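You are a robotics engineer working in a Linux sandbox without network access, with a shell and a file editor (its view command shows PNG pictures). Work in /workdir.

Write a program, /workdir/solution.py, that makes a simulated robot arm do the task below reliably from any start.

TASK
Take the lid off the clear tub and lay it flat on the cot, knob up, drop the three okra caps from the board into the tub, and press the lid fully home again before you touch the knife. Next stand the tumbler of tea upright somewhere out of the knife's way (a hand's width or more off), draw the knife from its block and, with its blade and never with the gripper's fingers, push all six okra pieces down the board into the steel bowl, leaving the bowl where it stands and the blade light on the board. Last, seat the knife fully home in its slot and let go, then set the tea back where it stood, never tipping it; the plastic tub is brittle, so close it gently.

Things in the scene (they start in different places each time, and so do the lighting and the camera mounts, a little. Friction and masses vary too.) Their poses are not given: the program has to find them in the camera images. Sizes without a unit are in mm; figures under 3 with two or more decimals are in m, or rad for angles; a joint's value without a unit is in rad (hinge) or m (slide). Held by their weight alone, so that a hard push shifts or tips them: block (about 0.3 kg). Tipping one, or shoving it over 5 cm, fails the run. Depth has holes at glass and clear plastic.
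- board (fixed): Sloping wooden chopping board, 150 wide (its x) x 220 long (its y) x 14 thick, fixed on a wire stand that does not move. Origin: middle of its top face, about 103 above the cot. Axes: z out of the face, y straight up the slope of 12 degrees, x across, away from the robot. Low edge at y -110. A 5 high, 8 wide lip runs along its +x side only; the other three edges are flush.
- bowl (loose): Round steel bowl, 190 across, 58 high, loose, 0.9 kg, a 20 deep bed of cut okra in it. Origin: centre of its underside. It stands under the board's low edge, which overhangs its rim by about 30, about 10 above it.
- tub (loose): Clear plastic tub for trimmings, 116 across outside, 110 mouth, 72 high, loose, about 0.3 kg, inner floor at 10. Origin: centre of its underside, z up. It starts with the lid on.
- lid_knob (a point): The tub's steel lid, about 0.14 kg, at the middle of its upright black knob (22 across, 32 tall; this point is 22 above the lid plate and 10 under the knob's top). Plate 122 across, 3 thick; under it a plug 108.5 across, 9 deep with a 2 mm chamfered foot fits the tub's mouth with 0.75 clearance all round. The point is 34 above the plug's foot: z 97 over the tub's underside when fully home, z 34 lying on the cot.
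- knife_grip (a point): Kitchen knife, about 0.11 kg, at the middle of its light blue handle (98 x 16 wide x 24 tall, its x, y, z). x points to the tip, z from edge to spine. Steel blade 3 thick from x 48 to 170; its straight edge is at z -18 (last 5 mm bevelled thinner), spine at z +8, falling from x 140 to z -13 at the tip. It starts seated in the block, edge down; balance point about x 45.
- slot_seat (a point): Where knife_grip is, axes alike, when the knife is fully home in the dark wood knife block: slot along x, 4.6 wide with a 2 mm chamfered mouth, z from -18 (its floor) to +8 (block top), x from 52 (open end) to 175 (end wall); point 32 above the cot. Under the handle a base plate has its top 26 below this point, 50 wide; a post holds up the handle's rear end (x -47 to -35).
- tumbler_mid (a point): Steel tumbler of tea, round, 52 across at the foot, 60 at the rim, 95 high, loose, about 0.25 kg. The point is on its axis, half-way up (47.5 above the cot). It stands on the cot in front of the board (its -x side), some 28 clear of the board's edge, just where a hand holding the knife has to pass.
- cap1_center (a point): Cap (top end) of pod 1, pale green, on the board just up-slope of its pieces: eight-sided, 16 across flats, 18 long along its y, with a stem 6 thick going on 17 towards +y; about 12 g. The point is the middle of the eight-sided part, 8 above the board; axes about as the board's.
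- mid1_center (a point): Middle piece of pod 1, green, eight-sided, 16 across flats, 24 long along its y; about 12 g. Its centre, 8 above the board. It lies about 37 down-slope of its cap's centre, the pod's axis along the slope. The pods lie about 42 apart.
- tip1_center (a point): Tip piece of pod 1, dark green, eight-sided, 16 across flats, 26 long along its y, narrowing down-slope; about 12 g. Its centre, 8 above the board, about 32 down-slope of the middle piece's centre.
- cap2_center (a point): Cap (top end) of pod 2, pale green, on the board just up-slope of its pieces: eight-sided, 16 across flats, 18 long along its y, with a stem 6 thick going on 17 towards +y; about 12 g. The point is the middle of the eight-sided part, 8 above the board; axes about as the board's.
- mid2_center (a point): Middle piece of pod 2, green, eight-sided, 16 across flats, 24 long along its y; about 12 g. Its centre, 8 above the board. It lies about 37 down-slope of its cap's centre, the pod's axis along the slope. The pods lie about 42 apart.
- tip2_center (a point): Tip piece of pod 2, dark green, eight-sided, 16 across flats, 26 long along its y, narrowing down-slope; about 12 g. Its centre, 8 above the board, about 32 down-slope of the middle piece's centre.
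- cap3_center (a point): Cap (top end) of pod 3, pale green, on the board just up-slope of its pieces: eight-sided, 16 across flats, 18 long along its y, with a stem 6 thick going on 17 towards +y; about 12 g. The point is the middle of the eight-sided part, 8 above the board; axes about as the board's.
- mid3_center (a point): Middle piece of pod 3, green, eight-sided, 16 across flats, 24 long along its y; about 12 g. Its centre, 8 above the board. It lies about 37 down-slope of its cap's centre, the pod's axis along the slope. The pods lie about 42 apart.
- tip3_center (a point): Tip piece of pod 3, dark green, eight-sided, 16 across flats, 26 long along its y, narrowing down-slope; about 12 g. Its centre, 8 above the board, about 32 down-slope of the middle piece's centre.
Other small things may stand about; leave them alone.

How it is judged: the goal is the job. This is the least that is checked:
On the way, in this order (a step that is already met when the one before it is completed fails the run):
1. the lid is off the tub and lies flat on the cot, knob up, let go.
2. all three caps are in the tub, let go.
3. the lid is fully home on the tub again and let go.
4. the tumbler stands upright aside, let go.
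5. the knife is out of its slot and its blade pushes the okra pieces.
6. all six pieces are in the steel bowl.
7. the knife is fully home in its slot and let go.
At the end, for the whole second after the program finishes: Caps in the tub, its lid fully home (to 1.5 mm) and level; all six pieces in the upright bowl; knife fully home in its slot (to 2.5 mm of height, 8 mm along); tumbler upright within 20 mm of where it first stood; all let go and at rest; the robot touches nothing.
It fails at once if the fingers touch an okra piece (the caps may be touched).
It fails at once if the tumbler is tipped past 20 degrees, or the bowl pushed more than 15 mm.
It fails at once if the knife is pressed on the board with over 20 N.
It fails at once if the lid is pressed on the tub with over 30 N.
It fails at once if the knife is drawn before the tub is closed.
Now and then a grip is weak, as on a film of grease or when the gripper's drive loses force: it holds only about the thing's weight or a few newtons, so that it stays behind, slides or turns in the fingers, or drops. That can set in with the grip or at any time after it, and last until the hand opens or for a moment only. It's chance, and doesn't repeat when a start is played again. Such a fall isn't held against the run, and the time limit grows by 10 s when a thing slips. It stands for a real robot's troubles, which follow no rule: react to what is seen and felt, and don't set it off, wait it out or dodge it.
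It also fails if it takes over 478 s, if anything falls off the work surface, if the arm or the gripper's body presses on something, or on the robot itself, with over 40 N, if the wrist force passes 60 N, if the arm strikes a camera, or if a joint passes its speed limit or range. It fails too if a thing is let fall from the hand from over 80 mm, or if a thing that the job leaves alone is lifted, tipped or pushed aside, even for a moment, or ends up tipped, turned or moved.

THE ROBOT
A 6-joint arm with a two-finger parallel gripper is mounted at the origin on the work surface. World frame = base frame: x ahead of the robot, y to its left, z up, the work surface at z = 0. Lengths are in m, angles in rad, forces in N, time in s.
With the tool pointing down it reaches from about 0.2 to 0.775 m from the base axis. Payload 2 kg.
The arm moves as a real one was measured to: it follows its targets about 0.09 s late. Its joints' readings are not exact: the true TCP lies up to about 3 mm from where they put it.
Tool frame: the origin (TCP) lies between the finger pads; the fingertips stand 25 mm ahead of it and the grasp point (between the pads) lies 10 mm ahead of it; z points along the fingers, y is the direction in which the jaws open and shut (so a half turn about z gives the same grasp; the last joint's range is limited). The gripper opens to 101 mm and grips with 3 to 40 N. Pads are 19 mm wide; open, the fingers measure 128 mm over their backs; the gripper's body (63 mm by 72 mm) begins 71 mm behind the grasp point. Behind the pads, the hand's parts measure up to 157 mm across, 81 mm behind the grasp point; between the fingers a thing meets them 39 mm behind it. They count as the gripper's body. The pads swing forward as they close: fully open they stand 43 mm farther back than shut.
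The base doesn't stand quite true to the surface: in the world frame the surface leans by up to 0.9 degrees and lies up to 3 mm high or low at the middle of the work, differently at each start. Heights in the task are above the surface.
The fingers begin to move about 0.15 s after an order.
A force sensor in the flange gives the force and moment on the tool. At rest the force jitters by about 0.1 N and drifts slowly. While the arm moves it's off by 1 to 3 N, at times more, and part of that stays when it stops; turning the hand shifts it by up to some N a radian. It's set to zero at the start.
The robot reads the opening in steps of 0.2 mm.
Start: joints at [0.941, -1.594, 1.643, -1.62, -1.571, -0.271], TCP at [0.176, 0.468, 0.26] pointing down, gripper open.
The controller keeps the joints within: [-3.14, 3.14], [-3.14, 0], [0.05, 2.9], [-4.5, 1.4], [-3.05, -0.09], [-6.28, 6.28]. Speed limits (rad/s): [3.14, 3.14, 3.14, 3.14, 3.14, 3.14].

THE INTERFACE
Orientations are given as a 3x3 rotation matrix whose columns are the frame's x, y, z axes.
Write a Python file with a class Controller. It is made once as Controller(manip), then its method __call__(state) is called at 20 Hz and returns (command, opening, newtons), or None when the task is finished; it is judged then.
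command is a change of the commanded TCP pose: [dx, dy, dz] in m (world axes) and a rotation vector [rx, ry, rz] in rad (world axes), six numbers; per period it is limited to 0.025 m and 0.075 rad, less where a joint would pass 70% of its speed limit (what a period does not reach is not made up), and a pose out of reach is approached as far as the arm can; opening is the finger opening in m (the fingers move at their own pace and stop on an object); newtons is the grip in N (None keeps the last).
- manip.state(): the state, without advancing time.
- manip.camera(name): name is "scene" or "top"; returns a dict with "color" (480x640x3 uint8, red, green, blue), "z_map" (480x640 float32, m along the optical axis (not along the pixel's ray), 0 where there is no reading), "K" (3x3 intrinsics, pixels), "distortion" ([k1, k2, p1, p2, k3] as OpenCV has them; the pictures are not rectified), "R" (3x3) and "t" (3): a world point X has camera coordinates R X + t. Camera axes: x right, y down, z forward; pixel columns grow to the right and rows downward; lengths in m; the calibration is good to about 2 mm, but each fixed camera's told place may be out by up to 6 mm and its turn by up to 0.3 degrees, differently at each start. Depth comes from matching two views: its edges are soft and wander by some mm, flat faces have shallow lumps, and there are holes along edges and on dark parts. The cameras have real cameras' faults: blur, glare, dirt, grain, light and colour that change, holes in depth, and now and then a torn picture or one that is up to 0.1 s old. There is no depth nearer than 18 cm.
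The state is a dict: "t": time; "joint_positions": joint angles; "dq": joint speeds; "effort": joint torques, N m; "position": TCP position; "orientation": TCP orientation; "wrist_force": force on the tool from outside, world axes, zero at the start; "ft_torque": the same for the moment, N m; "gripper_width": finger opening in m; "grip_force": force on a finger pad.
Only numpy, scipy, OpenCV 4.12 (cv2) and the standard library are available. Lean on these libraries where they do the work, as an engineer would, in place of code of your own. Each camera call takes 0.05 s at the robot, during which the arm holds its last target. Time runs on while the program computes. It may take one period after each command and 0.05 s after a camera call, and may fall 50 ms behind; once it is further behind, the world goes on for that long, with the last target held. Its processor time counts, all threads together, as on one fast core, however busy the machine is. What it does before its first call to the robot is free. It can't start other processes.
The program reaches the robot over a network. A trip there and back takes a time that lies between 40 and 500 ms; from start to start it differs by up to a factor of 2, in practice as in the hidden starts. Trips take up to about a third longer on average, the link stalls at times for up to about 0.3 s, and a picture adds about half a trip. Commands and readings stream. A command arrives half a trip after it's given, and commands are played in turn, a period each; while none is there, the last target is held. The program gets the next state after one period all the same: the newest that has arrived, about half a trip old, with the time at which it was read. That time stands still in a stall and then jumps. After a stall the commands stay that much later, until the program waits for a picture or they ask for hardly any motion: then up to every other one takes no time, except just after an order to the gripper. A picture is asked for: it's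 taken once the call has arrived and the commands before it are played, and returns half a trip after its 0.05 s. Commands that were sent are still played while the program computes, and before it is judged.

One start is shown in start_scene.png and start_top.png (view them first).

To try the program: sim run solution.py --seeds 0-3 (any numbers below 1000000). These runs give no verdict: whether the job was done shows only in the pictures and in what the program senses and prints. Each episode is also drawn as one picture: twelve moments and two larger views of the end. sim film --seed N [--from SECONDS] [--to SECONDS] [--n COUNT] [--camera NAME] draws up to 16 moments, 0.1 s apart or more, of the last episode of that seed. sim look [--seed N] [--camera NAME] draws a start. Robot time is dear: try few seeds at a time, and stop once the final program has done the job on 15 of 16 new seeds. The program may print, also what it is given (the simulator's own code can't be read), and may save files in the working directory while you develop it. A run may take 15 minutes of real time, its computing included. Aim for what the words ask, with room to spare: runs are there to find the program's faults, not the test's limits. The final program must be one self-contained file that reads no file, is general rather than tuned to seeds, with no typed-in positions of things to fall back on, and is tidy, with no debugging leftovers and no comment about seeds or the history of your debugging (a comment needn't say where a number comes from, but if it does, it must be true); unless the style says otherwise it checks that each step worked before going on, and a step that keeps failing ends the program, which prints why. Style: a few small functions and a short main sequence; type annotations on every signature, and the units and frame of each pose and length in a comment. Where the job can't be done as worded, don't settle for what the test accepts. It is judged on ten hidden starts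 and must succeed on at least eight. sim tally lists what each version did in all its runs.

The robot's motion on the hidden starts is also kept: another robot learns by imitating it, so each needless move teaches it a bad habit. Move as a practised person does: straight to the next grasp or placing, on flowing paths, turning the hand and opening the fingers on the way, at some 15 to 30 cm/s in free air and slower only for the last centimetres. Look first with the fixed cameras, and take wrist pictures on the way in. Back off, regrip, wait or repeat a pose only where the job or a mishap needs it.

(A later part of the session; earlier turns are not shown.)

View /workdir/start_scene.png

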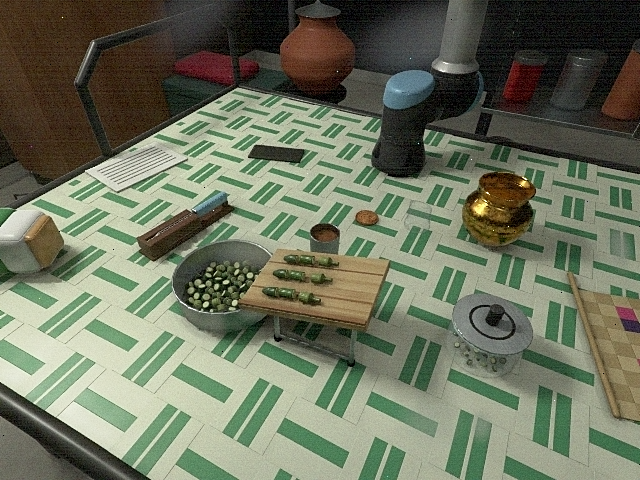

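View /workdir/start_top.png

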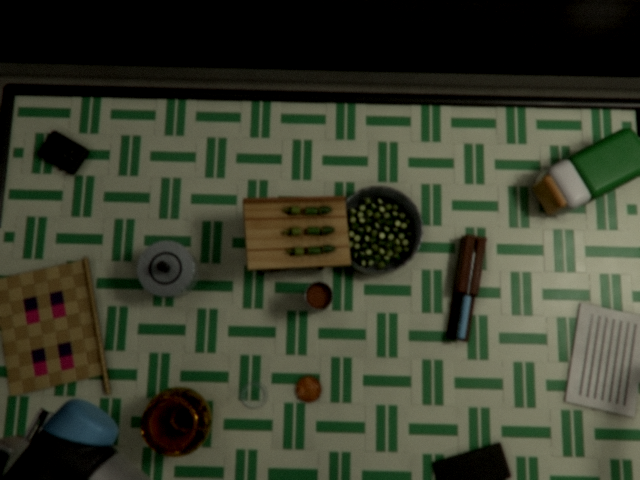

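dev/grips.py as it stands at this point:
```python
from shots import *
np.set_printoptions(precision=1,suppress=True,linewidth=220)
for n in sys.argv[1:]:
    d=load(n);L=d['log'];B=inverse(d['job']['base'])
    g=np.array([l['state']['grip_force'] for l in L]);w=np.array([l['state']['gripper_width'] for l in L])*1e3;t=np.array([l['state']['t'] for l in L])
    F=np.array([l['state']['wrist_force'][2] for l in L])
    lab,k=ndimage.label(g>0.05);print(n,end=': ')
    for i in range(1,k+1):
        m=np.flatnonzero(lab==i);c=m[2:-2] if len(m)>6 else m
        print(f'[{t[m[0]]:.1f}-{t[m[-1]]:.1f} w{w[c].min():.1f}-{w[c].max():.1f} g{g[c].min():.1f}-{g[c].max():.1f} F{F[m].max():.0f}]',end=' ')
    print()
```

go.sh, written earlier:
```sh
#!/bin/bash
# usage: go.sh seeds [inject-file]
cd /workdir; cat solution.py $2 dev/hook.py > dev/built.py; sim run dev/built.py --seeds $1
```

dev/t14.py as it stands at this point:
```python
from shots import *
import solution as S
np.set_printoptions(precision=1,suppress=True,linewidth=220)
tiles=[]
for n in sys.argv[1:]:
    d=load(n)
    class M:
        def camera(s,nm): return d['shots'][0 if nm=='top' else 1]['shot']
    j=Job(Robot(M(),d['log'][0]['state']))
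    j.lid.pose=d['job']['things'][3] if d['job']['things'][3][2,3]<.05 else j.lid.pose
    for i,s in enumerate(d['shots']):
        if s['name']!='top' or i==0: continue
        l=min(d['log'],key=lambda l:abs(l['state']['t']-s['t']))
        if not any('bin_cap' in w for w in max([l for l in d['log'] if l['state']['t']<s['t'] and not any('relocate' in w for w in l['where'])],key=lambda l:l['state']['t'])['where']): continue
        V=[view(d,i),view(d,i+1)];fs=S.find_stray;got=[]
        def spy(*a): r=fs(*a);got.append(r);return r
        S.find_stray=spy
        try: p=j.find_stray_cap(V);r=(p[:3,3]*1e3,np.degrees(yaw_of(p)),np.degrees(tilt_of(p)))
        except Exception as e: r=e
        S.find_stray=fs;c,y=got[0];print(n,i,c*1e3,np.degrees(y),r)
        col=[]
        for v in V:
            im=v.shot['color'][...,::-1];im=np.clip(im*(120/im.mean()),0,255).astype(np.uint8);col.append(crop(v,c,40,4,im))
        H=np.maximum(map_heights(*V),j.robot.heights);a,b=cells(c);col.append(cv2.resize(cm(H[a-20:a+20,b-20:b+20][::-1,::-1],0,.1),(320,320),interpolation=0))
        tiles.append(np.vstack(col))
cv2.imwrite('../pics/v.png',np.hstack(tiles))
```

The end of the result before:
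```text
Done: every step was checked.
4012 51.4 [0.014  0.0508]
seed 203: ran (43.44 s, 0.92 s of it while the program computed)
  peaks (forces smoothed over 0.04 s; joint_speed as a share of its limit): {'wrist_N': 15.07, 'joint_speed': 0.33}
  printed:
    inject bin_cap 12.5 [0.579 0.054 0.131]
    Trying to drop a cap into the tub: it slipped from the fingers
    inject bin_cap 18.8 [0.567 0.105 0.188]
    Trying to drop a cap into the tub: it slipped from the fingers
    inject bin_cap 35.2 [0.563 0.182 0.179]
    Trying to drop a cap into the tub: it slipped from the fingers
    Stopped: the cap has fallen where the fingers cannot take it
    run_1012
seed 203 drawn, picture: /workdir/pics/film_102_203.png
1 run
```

```bash
cd /workdir/dev; python3 - <<'EOF'
s=open('t14.py').read()
s=s.replace("        S.find_stray=spy\n","        S.find_stray=spy;j.arm.last_felt=[l for l in d['log'] if l['state']['t']<s['t'] and l['state']['grip_force']>.02][-1]['cmd']\n")
open('t14.py','w').write(s)
EOF
python3 t14.py 1012
```

View /workdir/pics/v.png

```text
1012 6 [486.7  90.2   8. ] 132.05608098115823 (array([486.7,  90.2,  10. ]), np.float64(114.86734712723356), np.float64(0.0))
1012 9 [571.7 298.1   8. ] 57.28208438344563 the cap has fallen where the fingers cannot take it
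```

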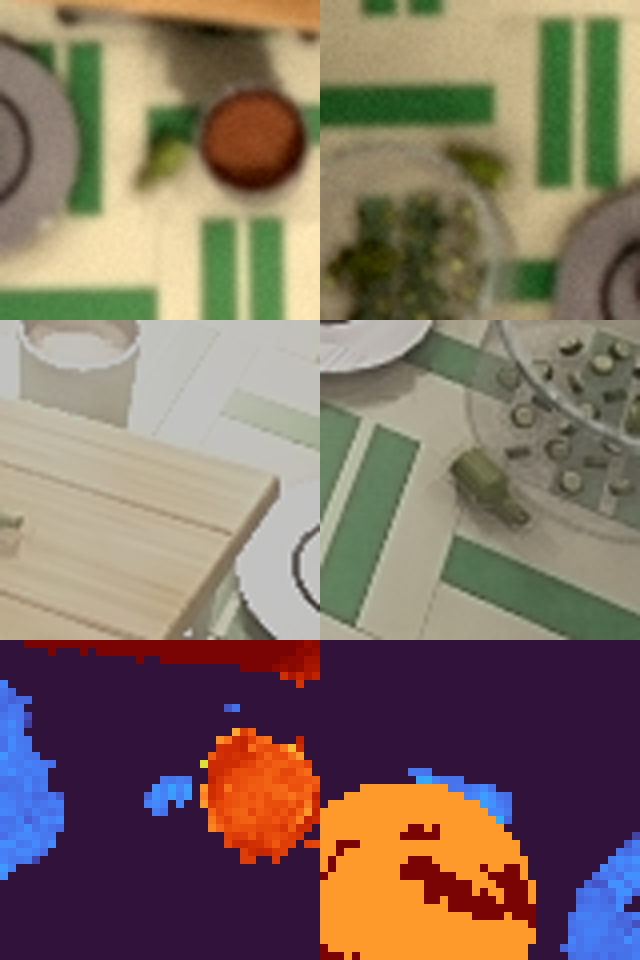

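```bash
cd /workdir; cat dev/inj.py > dev/injD.py; echo "PLAN = {('close_tub',1):(0,16), ('clear_board',1):(0,16), ('move_tea',2):(0,16), ('move_tea',3):(.10,4)}" >> dev/injD.py; dev/go.sh 203 dev/injD.py; cd dev; python3 grips.py 1012
```

```text
seed 203: ran (94.72 s, 1.57 s of it while the program computed)
  peaks (forces smoothed over 0.04 s; joint_speed as a share of its limit): {'wrist_N': 15.07, 'joint_speed': 0.26}
  printed:
    inject close_tub 27.8 [0.49  0.199 0.046]
    Trying to close the tub: it slipped from the fingers
    inject clear_board 49.8 [ 0.472 -0.348  0.047]
    Trying to clear the board: it slipped from the fingers
    inject move_tea 71.1 [0.37  0.187 0.084]
    Trying to set the tea back: it slipped from the fingers
    inject move_tea 78.0 [0.432 0.106 0.126]
    Trying to set the tea back: it slipped from the fingers
    Done: every step was checked.
    run_1012
seed 203 drawn, picture: /workdir/pics/film_103_203.png
1 run
1012: [5.8-9.1 w21.4-21.4 g8.7-9.9 F14] [12.6-15.2 w15.6-15.6 g8.3-8.4 F4] [17.9-20.5 w15.6-15.6 g8.3-8.4 F4] [23.1-25.7 w15.3-15.3 g8.6-8.7 F2] [27.8-28.3 w21.4-21.4 g8.8-8.8 F9] [33.3-36.9 w21.4-21.4 g8.6-9.6 F13] [41.5-44.9 w58.6-58.6 g8.6-10.3 F12] [49.7-50.3 w15.6-15.6 g10.5-10.5 F9] [55.6-66.2 w15.6-15.8 g10.4-11.0 F13] [71.1-71.7 w58.6-58.6 g10.0-10.0 F7] [77.0-78.6 w58.6-58.6 g9.6-9.9 F7] [89.0-91.7 w58.3-58.3 g7.1-10.0 F11]
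```

```bash
cd /workdir; md5sum solution.py; sim run solution.py --seeds 300-303
```

```text
971a2bfb18cc2f5098dafd47330d2a6f  solution.py
seed 300: ran (66.23 s, 0.28 s of it while the program computed)
  peaks (forces smoothed over 0.04 s; joint_speed as a share of its limit): {'wrist_N': 16.34, 'joint_speed': 0.27}
  printed:
    Done: every step was checked.
seed 301: ran (61.44 s, 0.4 s of it while the program computed)
  peaks (forces smoothed over 0.04 s; joint_speed as a share of its limit): {'wrist_N': 16.27, 'joint_speed': 0.26}
  printed:
    Done: every step was checked.
seed 302: ran (65.99 s, 0.47 s of it while the program computed)
  peaks (forces smoothed over 0.04 s; joint_speed as a share of its limit): {'wrist_N': 16.95, 'joint_speed': 0.26}
  printed:
    Done: every step was checked.
seed 303: ran (65.38 s, 0.44 s of it while the program computed)
  peaks (forces smoothed over 0.04 s; joint_speed as a share of its limit): {'wrist_N': 16.21, 'joint_speed': 0.26}
  printed:
    Done: every step was checked.
seed 300 drawn, picture: /workdir/pics/film_107_300.png
seed 301 drawn, picture: /workdir/pics/film_107_301.png
seed 302 drawn, picture: /workdir/pics/film_107_302.png
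seed 303 drawn, picture: /workdir/pics/film_107_303.png
4 run
```

```bash
cd /workdir; cat > dev/ends.py <<'EOF'
import sys,glob,cv2,numpy as np
T=[]
for s in sys.argv[1:]:
    f=sorted(glob.glob(f'/workdir/pics/film_*_{s}.png'),key=lambda f:int(f.split('_')[1]))[-1];im=cv2.imread(f)[675:]
    t=np.hstack([im[120:340,110:500],im[130:350,720:1140]]);t=cv2.resize(t,None,fx=1.2,fy=1.2,interpolation=cv2.INTER_CUBIC);cv2.putText(t,s,(5,20),0,.7,(0,0,255),2);T.append(t)
cv2.imwrite('/workdir/pics/v.png',np.vstack([np.hstack(T[i:i+2]) for i in range(0,len(T),2)]))
EOF
sim run solution.py --seeds 304-307; python3 dev/ends.py 300 301 302 303 304 305 306 307
```

View /workdir/pics/v.png

```text
seed 304: ran (64.62 s, 0.28 s of it while the program computed)
  peaks (forces smoothed over 0.04 s; joint_speed as a share of its limit): {'wrist_N': 14.92, 'joint_speed': 0.25}
  printed:
    Done: every step was checked.
seed 305: ran (66.28 s, 0.52 s of it while the program computed)
  peaks (forces smoothed over 0.04 s; joint_speed as a share of its limit): {'wrist_N': 14.55, 'joint_speed': 0.4}
  printed:
    Done: every step was checked.
seed 306: ran (69.81 s, 0.51 s of it while the program computed)
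  peaks (forces smoothed over 0.04 s; joint_speed as a share of its limit): {'wrist_N': 15.44, 'joint_speed': 0.26}
  printed:
    Trying to drop a cap into the tub: it slipped from the fingers
    Done: every step was checked.
seed 307: ran (63.21 s, 0.39 s of it while the program computed)
  peaks (forces smoothed over 0.04 s; joint_speed as a share of its limit): {'wrist_N': 14.29, 'joint_speed': 0.27}
  printed:
    Done: every step was checked.
seed 304 drawn, picture: /workdir/pics/film_111_304.png
seed 305 drawn, picture: /workdir/pics/film_111_305.png
seed 306 drawn, picture: /workdir/pics/film_111_306.png
seed 307 drawn, picture: /workdir/pics/film_111_307.png
4 run
```

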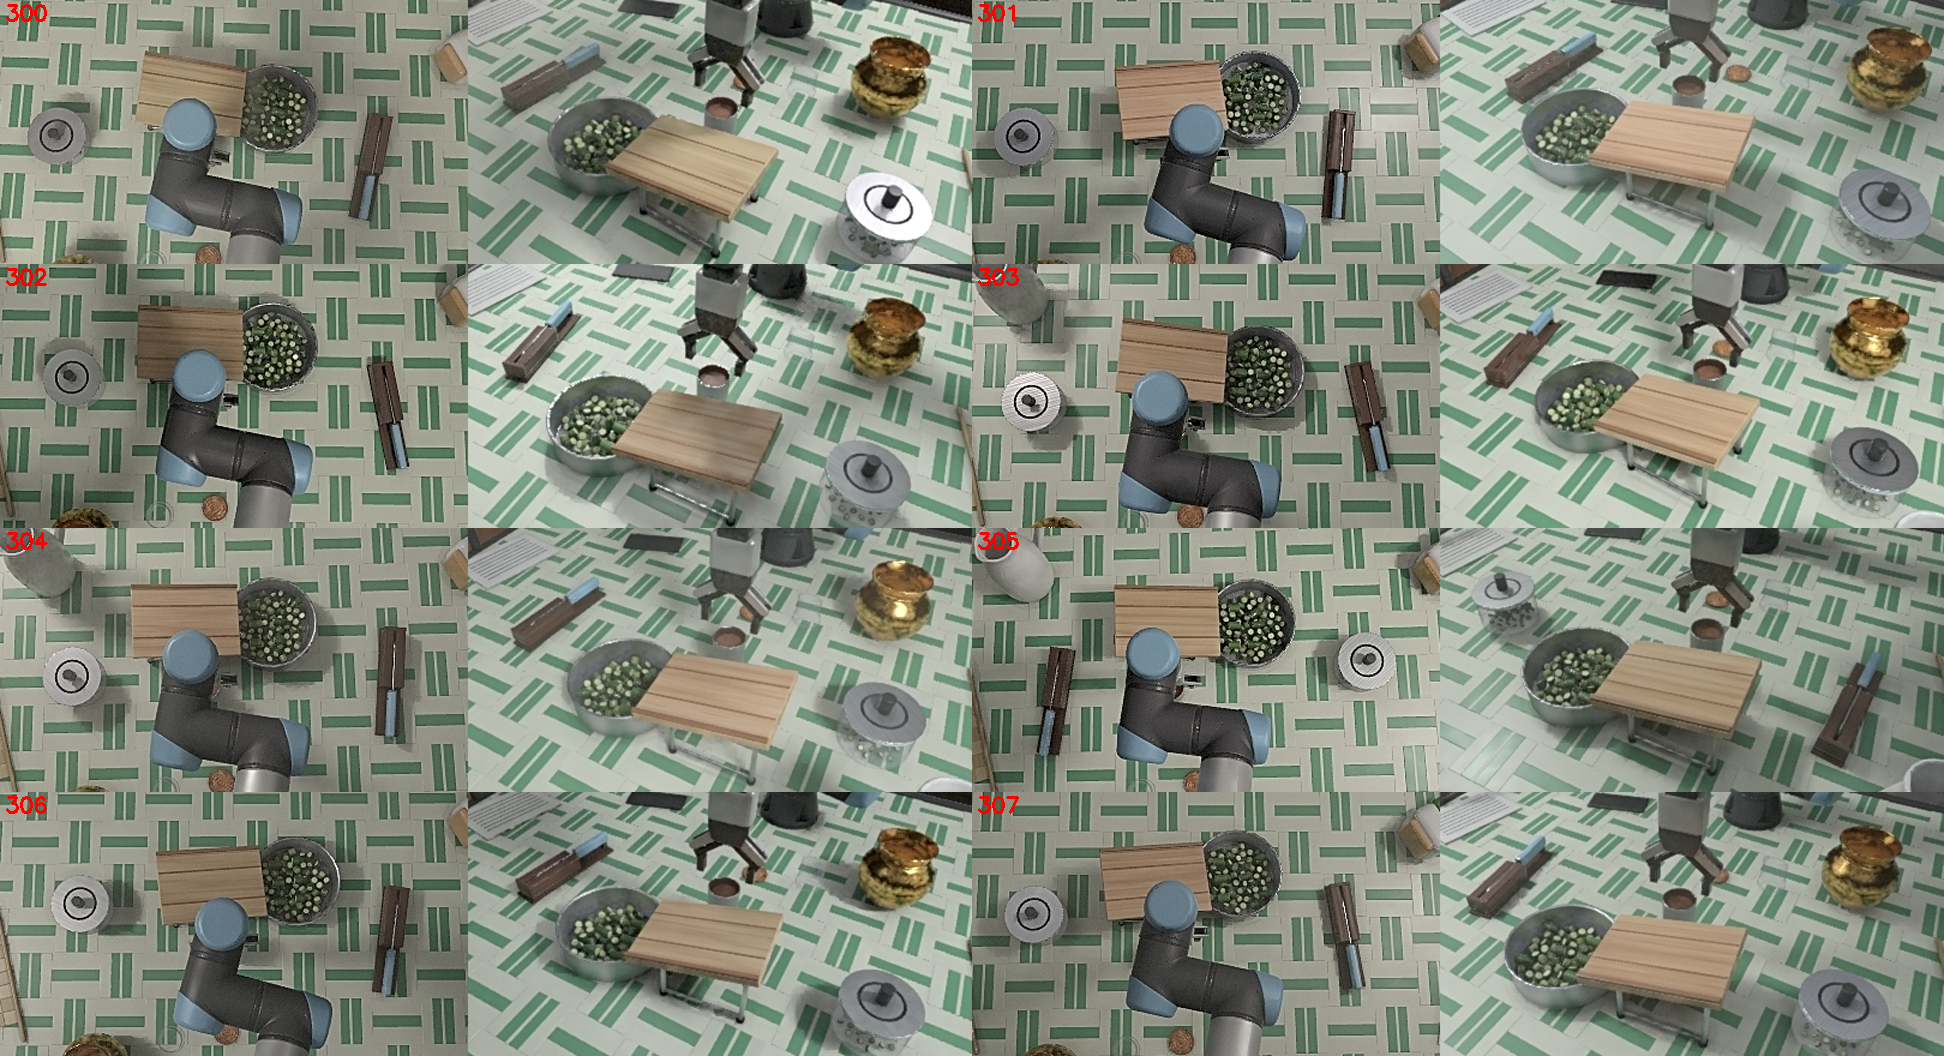

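```bash
cd /workdir; sim run solution.py --seeds 308-311 | grep -v drawn
```

```text
seed 308: ran (69.67 s, 0.35 s of it while the program computed)
  peaks (forces smoothed over 0.04 s; joint_speed as a share of its limit): {'wrist_N': 15.44, 'joint_speed': 0.4}
  printed:
    Done: every step was checked.
seed 309: ran (67.27 s, 0.33 s of it while the program computed)
  peaks (forces smoothed over 0.04 s; joint_speed as a share of its limit): {'wrist_N': 15.71, 'joint_speed': 0.41}
  printed:
    Done: every step was checked.
seed 310: ran (76.83 s, 0.44 s of it while the program computed)
  peaks (forces smoothed over 0.04 s; joint_speed as a share of its limit): {'wrist_N': 16.23, 'joint_speed': 0.41}
  printed:
    Trying to clear the board: it slipped from the fingers
    Done: every step was checked.
seed 311: ran (73.07 s, 0.36 s of it while the program computed)
  peaks (forces smoothed over 0.04 s; joint_speed as a share of its limit): {'wrist_N': 15.07, 'joint_speed': 0.4}
  printed:
    Trying to drop a cap into the tub: it slipped from the fingers
    Done: every step was checked.
4 run
```

```bash
cd /workdir; sim run solution.py --seeds 312-315 | grep -v drawn; python3 dev/ends.py 308 309 310 311 312 313 314 315; sim tally | tail -4; md5sum solution.py
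```

View /workdir/pics/v.png

```text
seed 312: ran (70.22 s, 0.48 s of it while the program computed)
  peaks (forces smoothed over 0.04 s; joint_speed as a share of its limit): {'wrist_N': 13.51, 'joint_speed': 0.41}
  printed:
    Done: every step was checked.
seed 313: ran (66.38 s, 0.37 s of it while the program computed)
  peaks (forces smoothed over 0.04 s; joint_speed as a share of its limit): {'wrist_N': 17.41, 'joint_speed': 0.26}
  printed:
    Done: every step was checked.
seed 314: ran (72.29 s, 0.37 s of it while the program computed)
  peaks (forces smoothed over 0.04 s; joint_speed as a share of its limit): {'wrist_N': 15.38, 'joint_speed': 0.4}
  printed:
    Trying to clear the board: it slipped from the fingers
    Done: every step was checked.
seed 315: ran (60.52 s, 0.39 s of it while the program computed)
  peaks (forces smoothed over 0.04 s; joint_speed as a share of its limit): {'wrist_N': 15.06, 'joint_speed': 0.26}
  printed:
    Done: every step was checked.
4 run
version 16, solution.py: 4 runs, on seeds 200-203; peak wrist force 15 N, highest fall 27 mm, largest shift of a thing to be left alone 1 mm
version 17, dev/built.py: 1 runs, on seeds 203; peak wrist force 15 N, highest fall 87 mm, largest shift of a thing to be left alone 0 mm
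version 18, dev/built.py: 1 runs, on seeds 203; peak wrist force 15 N, highest fall 29 mm, largest shift of a thing to be left alone 0 mm
version 19, solution.py as it stands: 16 runs, on seeds 300-315; peak wrist force 17 N, highest fall 29 mm, largest shift of a thing to be left alone 1 mm
971a2bfb18cc2f5098dafd47330d2a6f  solution.py
```

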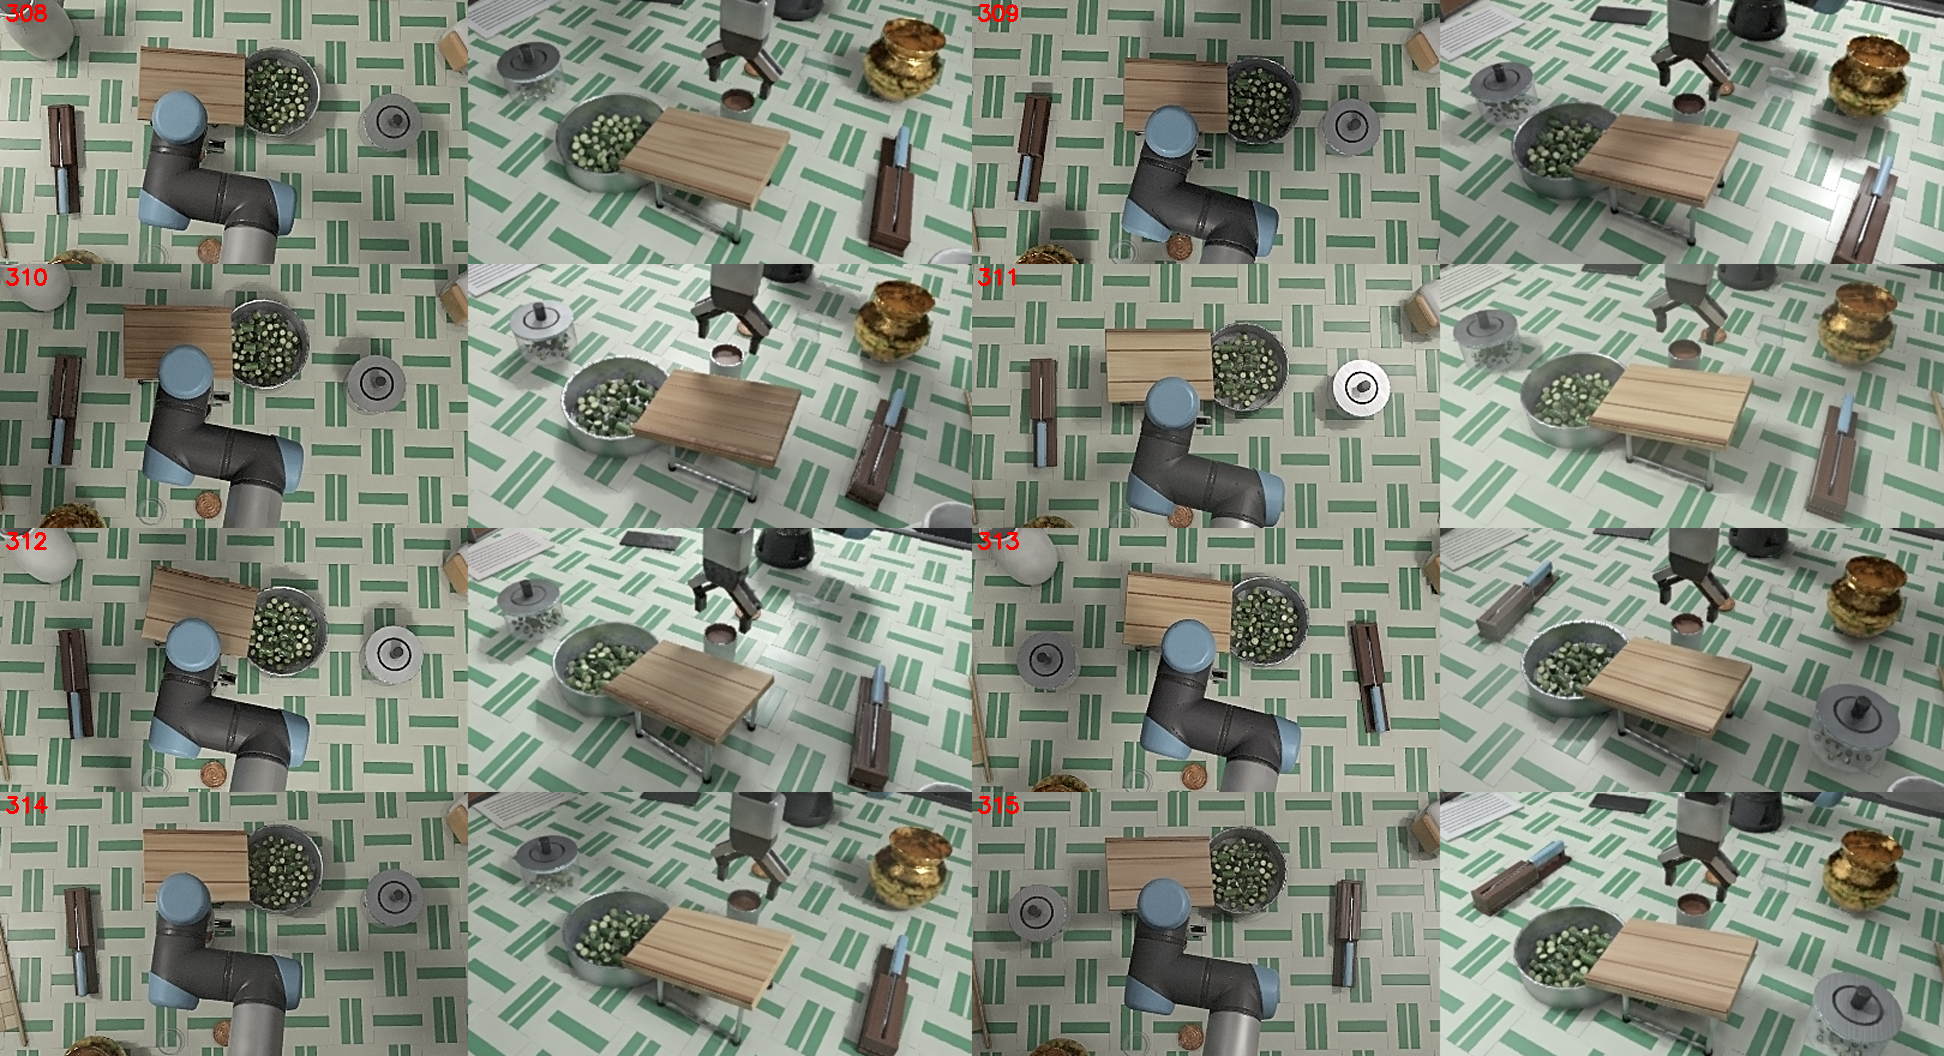

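```bash
cd /workdir; f=$(ls -t pics/film_*_314.png | head -1); g=$(sim look --seed 314 --camera scene | awk '{print $2}'); python3 - "$f" "$g" <<'EOF'
import cv2,sys,numpy as np
e=cv2.imread(sys.argv[1])[675:,600:];s=cv2.resize(cv2.imread(sys.argv[2]),e.shape[1::-1])
cv2.imwrite('pics/v.png',np.hstack([cv2.resize(i[190:360,180:420],None,fx=4,fy=4,interpolation=cv2.INTER_CUBIC) for i in (s,e)]))
EOF
grep -n -i -e seed -e debug -e "open(" -e pickle solution.py; grep -n "print(" solution.py; wc -l solution.py
```

View /workdir/pics/v.png

```text
848:                print(f"Trying to {aim}: {mishap}")
1069:        print("Done: every step was checked.")
1077:            print(f"Looking over the cot: {mishap}")
1095:            print(f"Stopped: {failure}")
1098 solution.py
```

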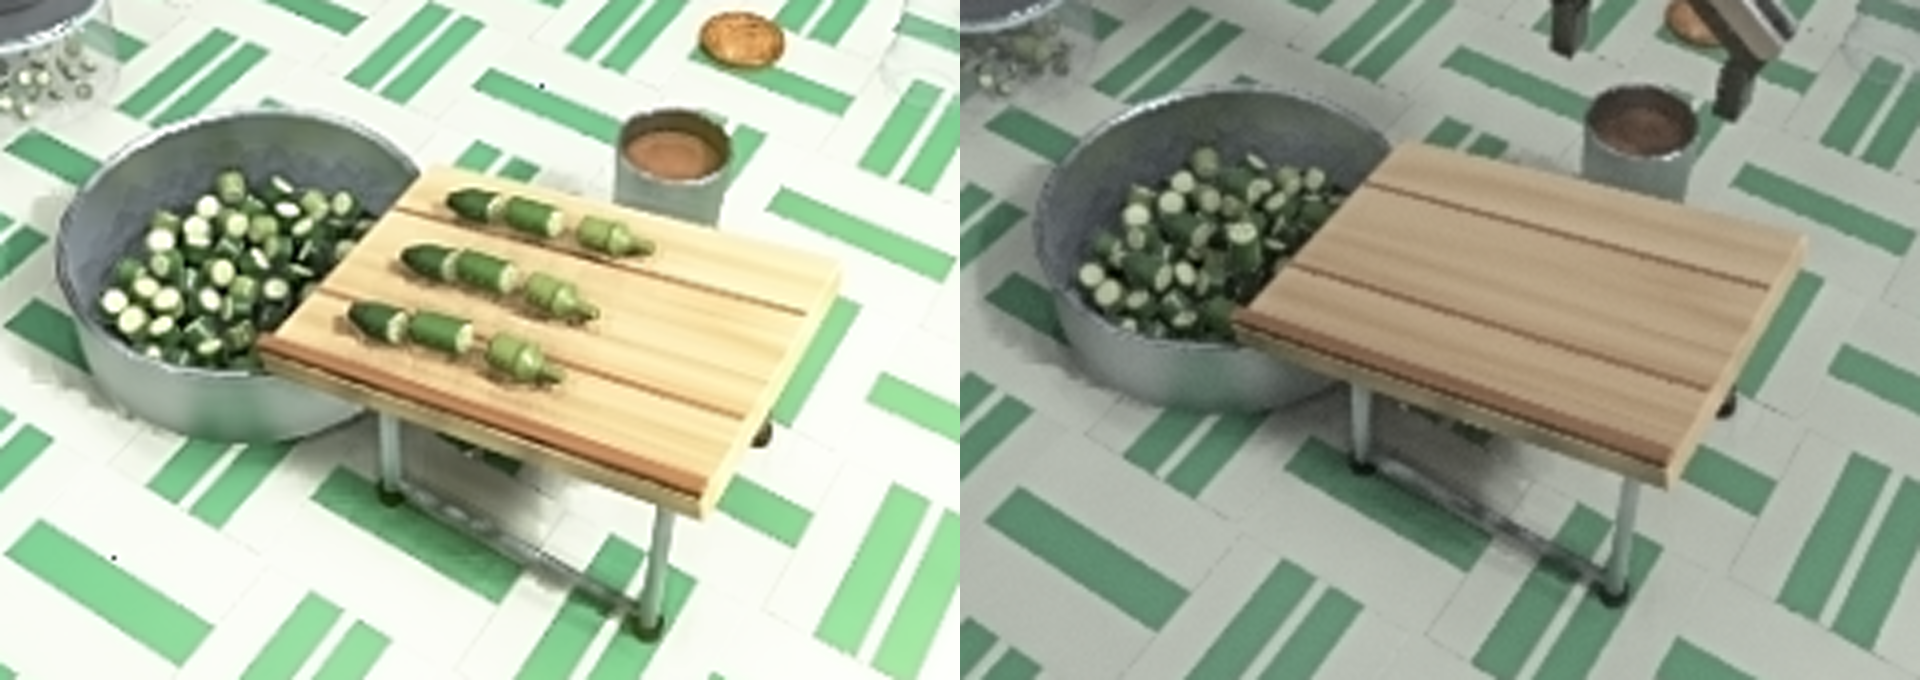

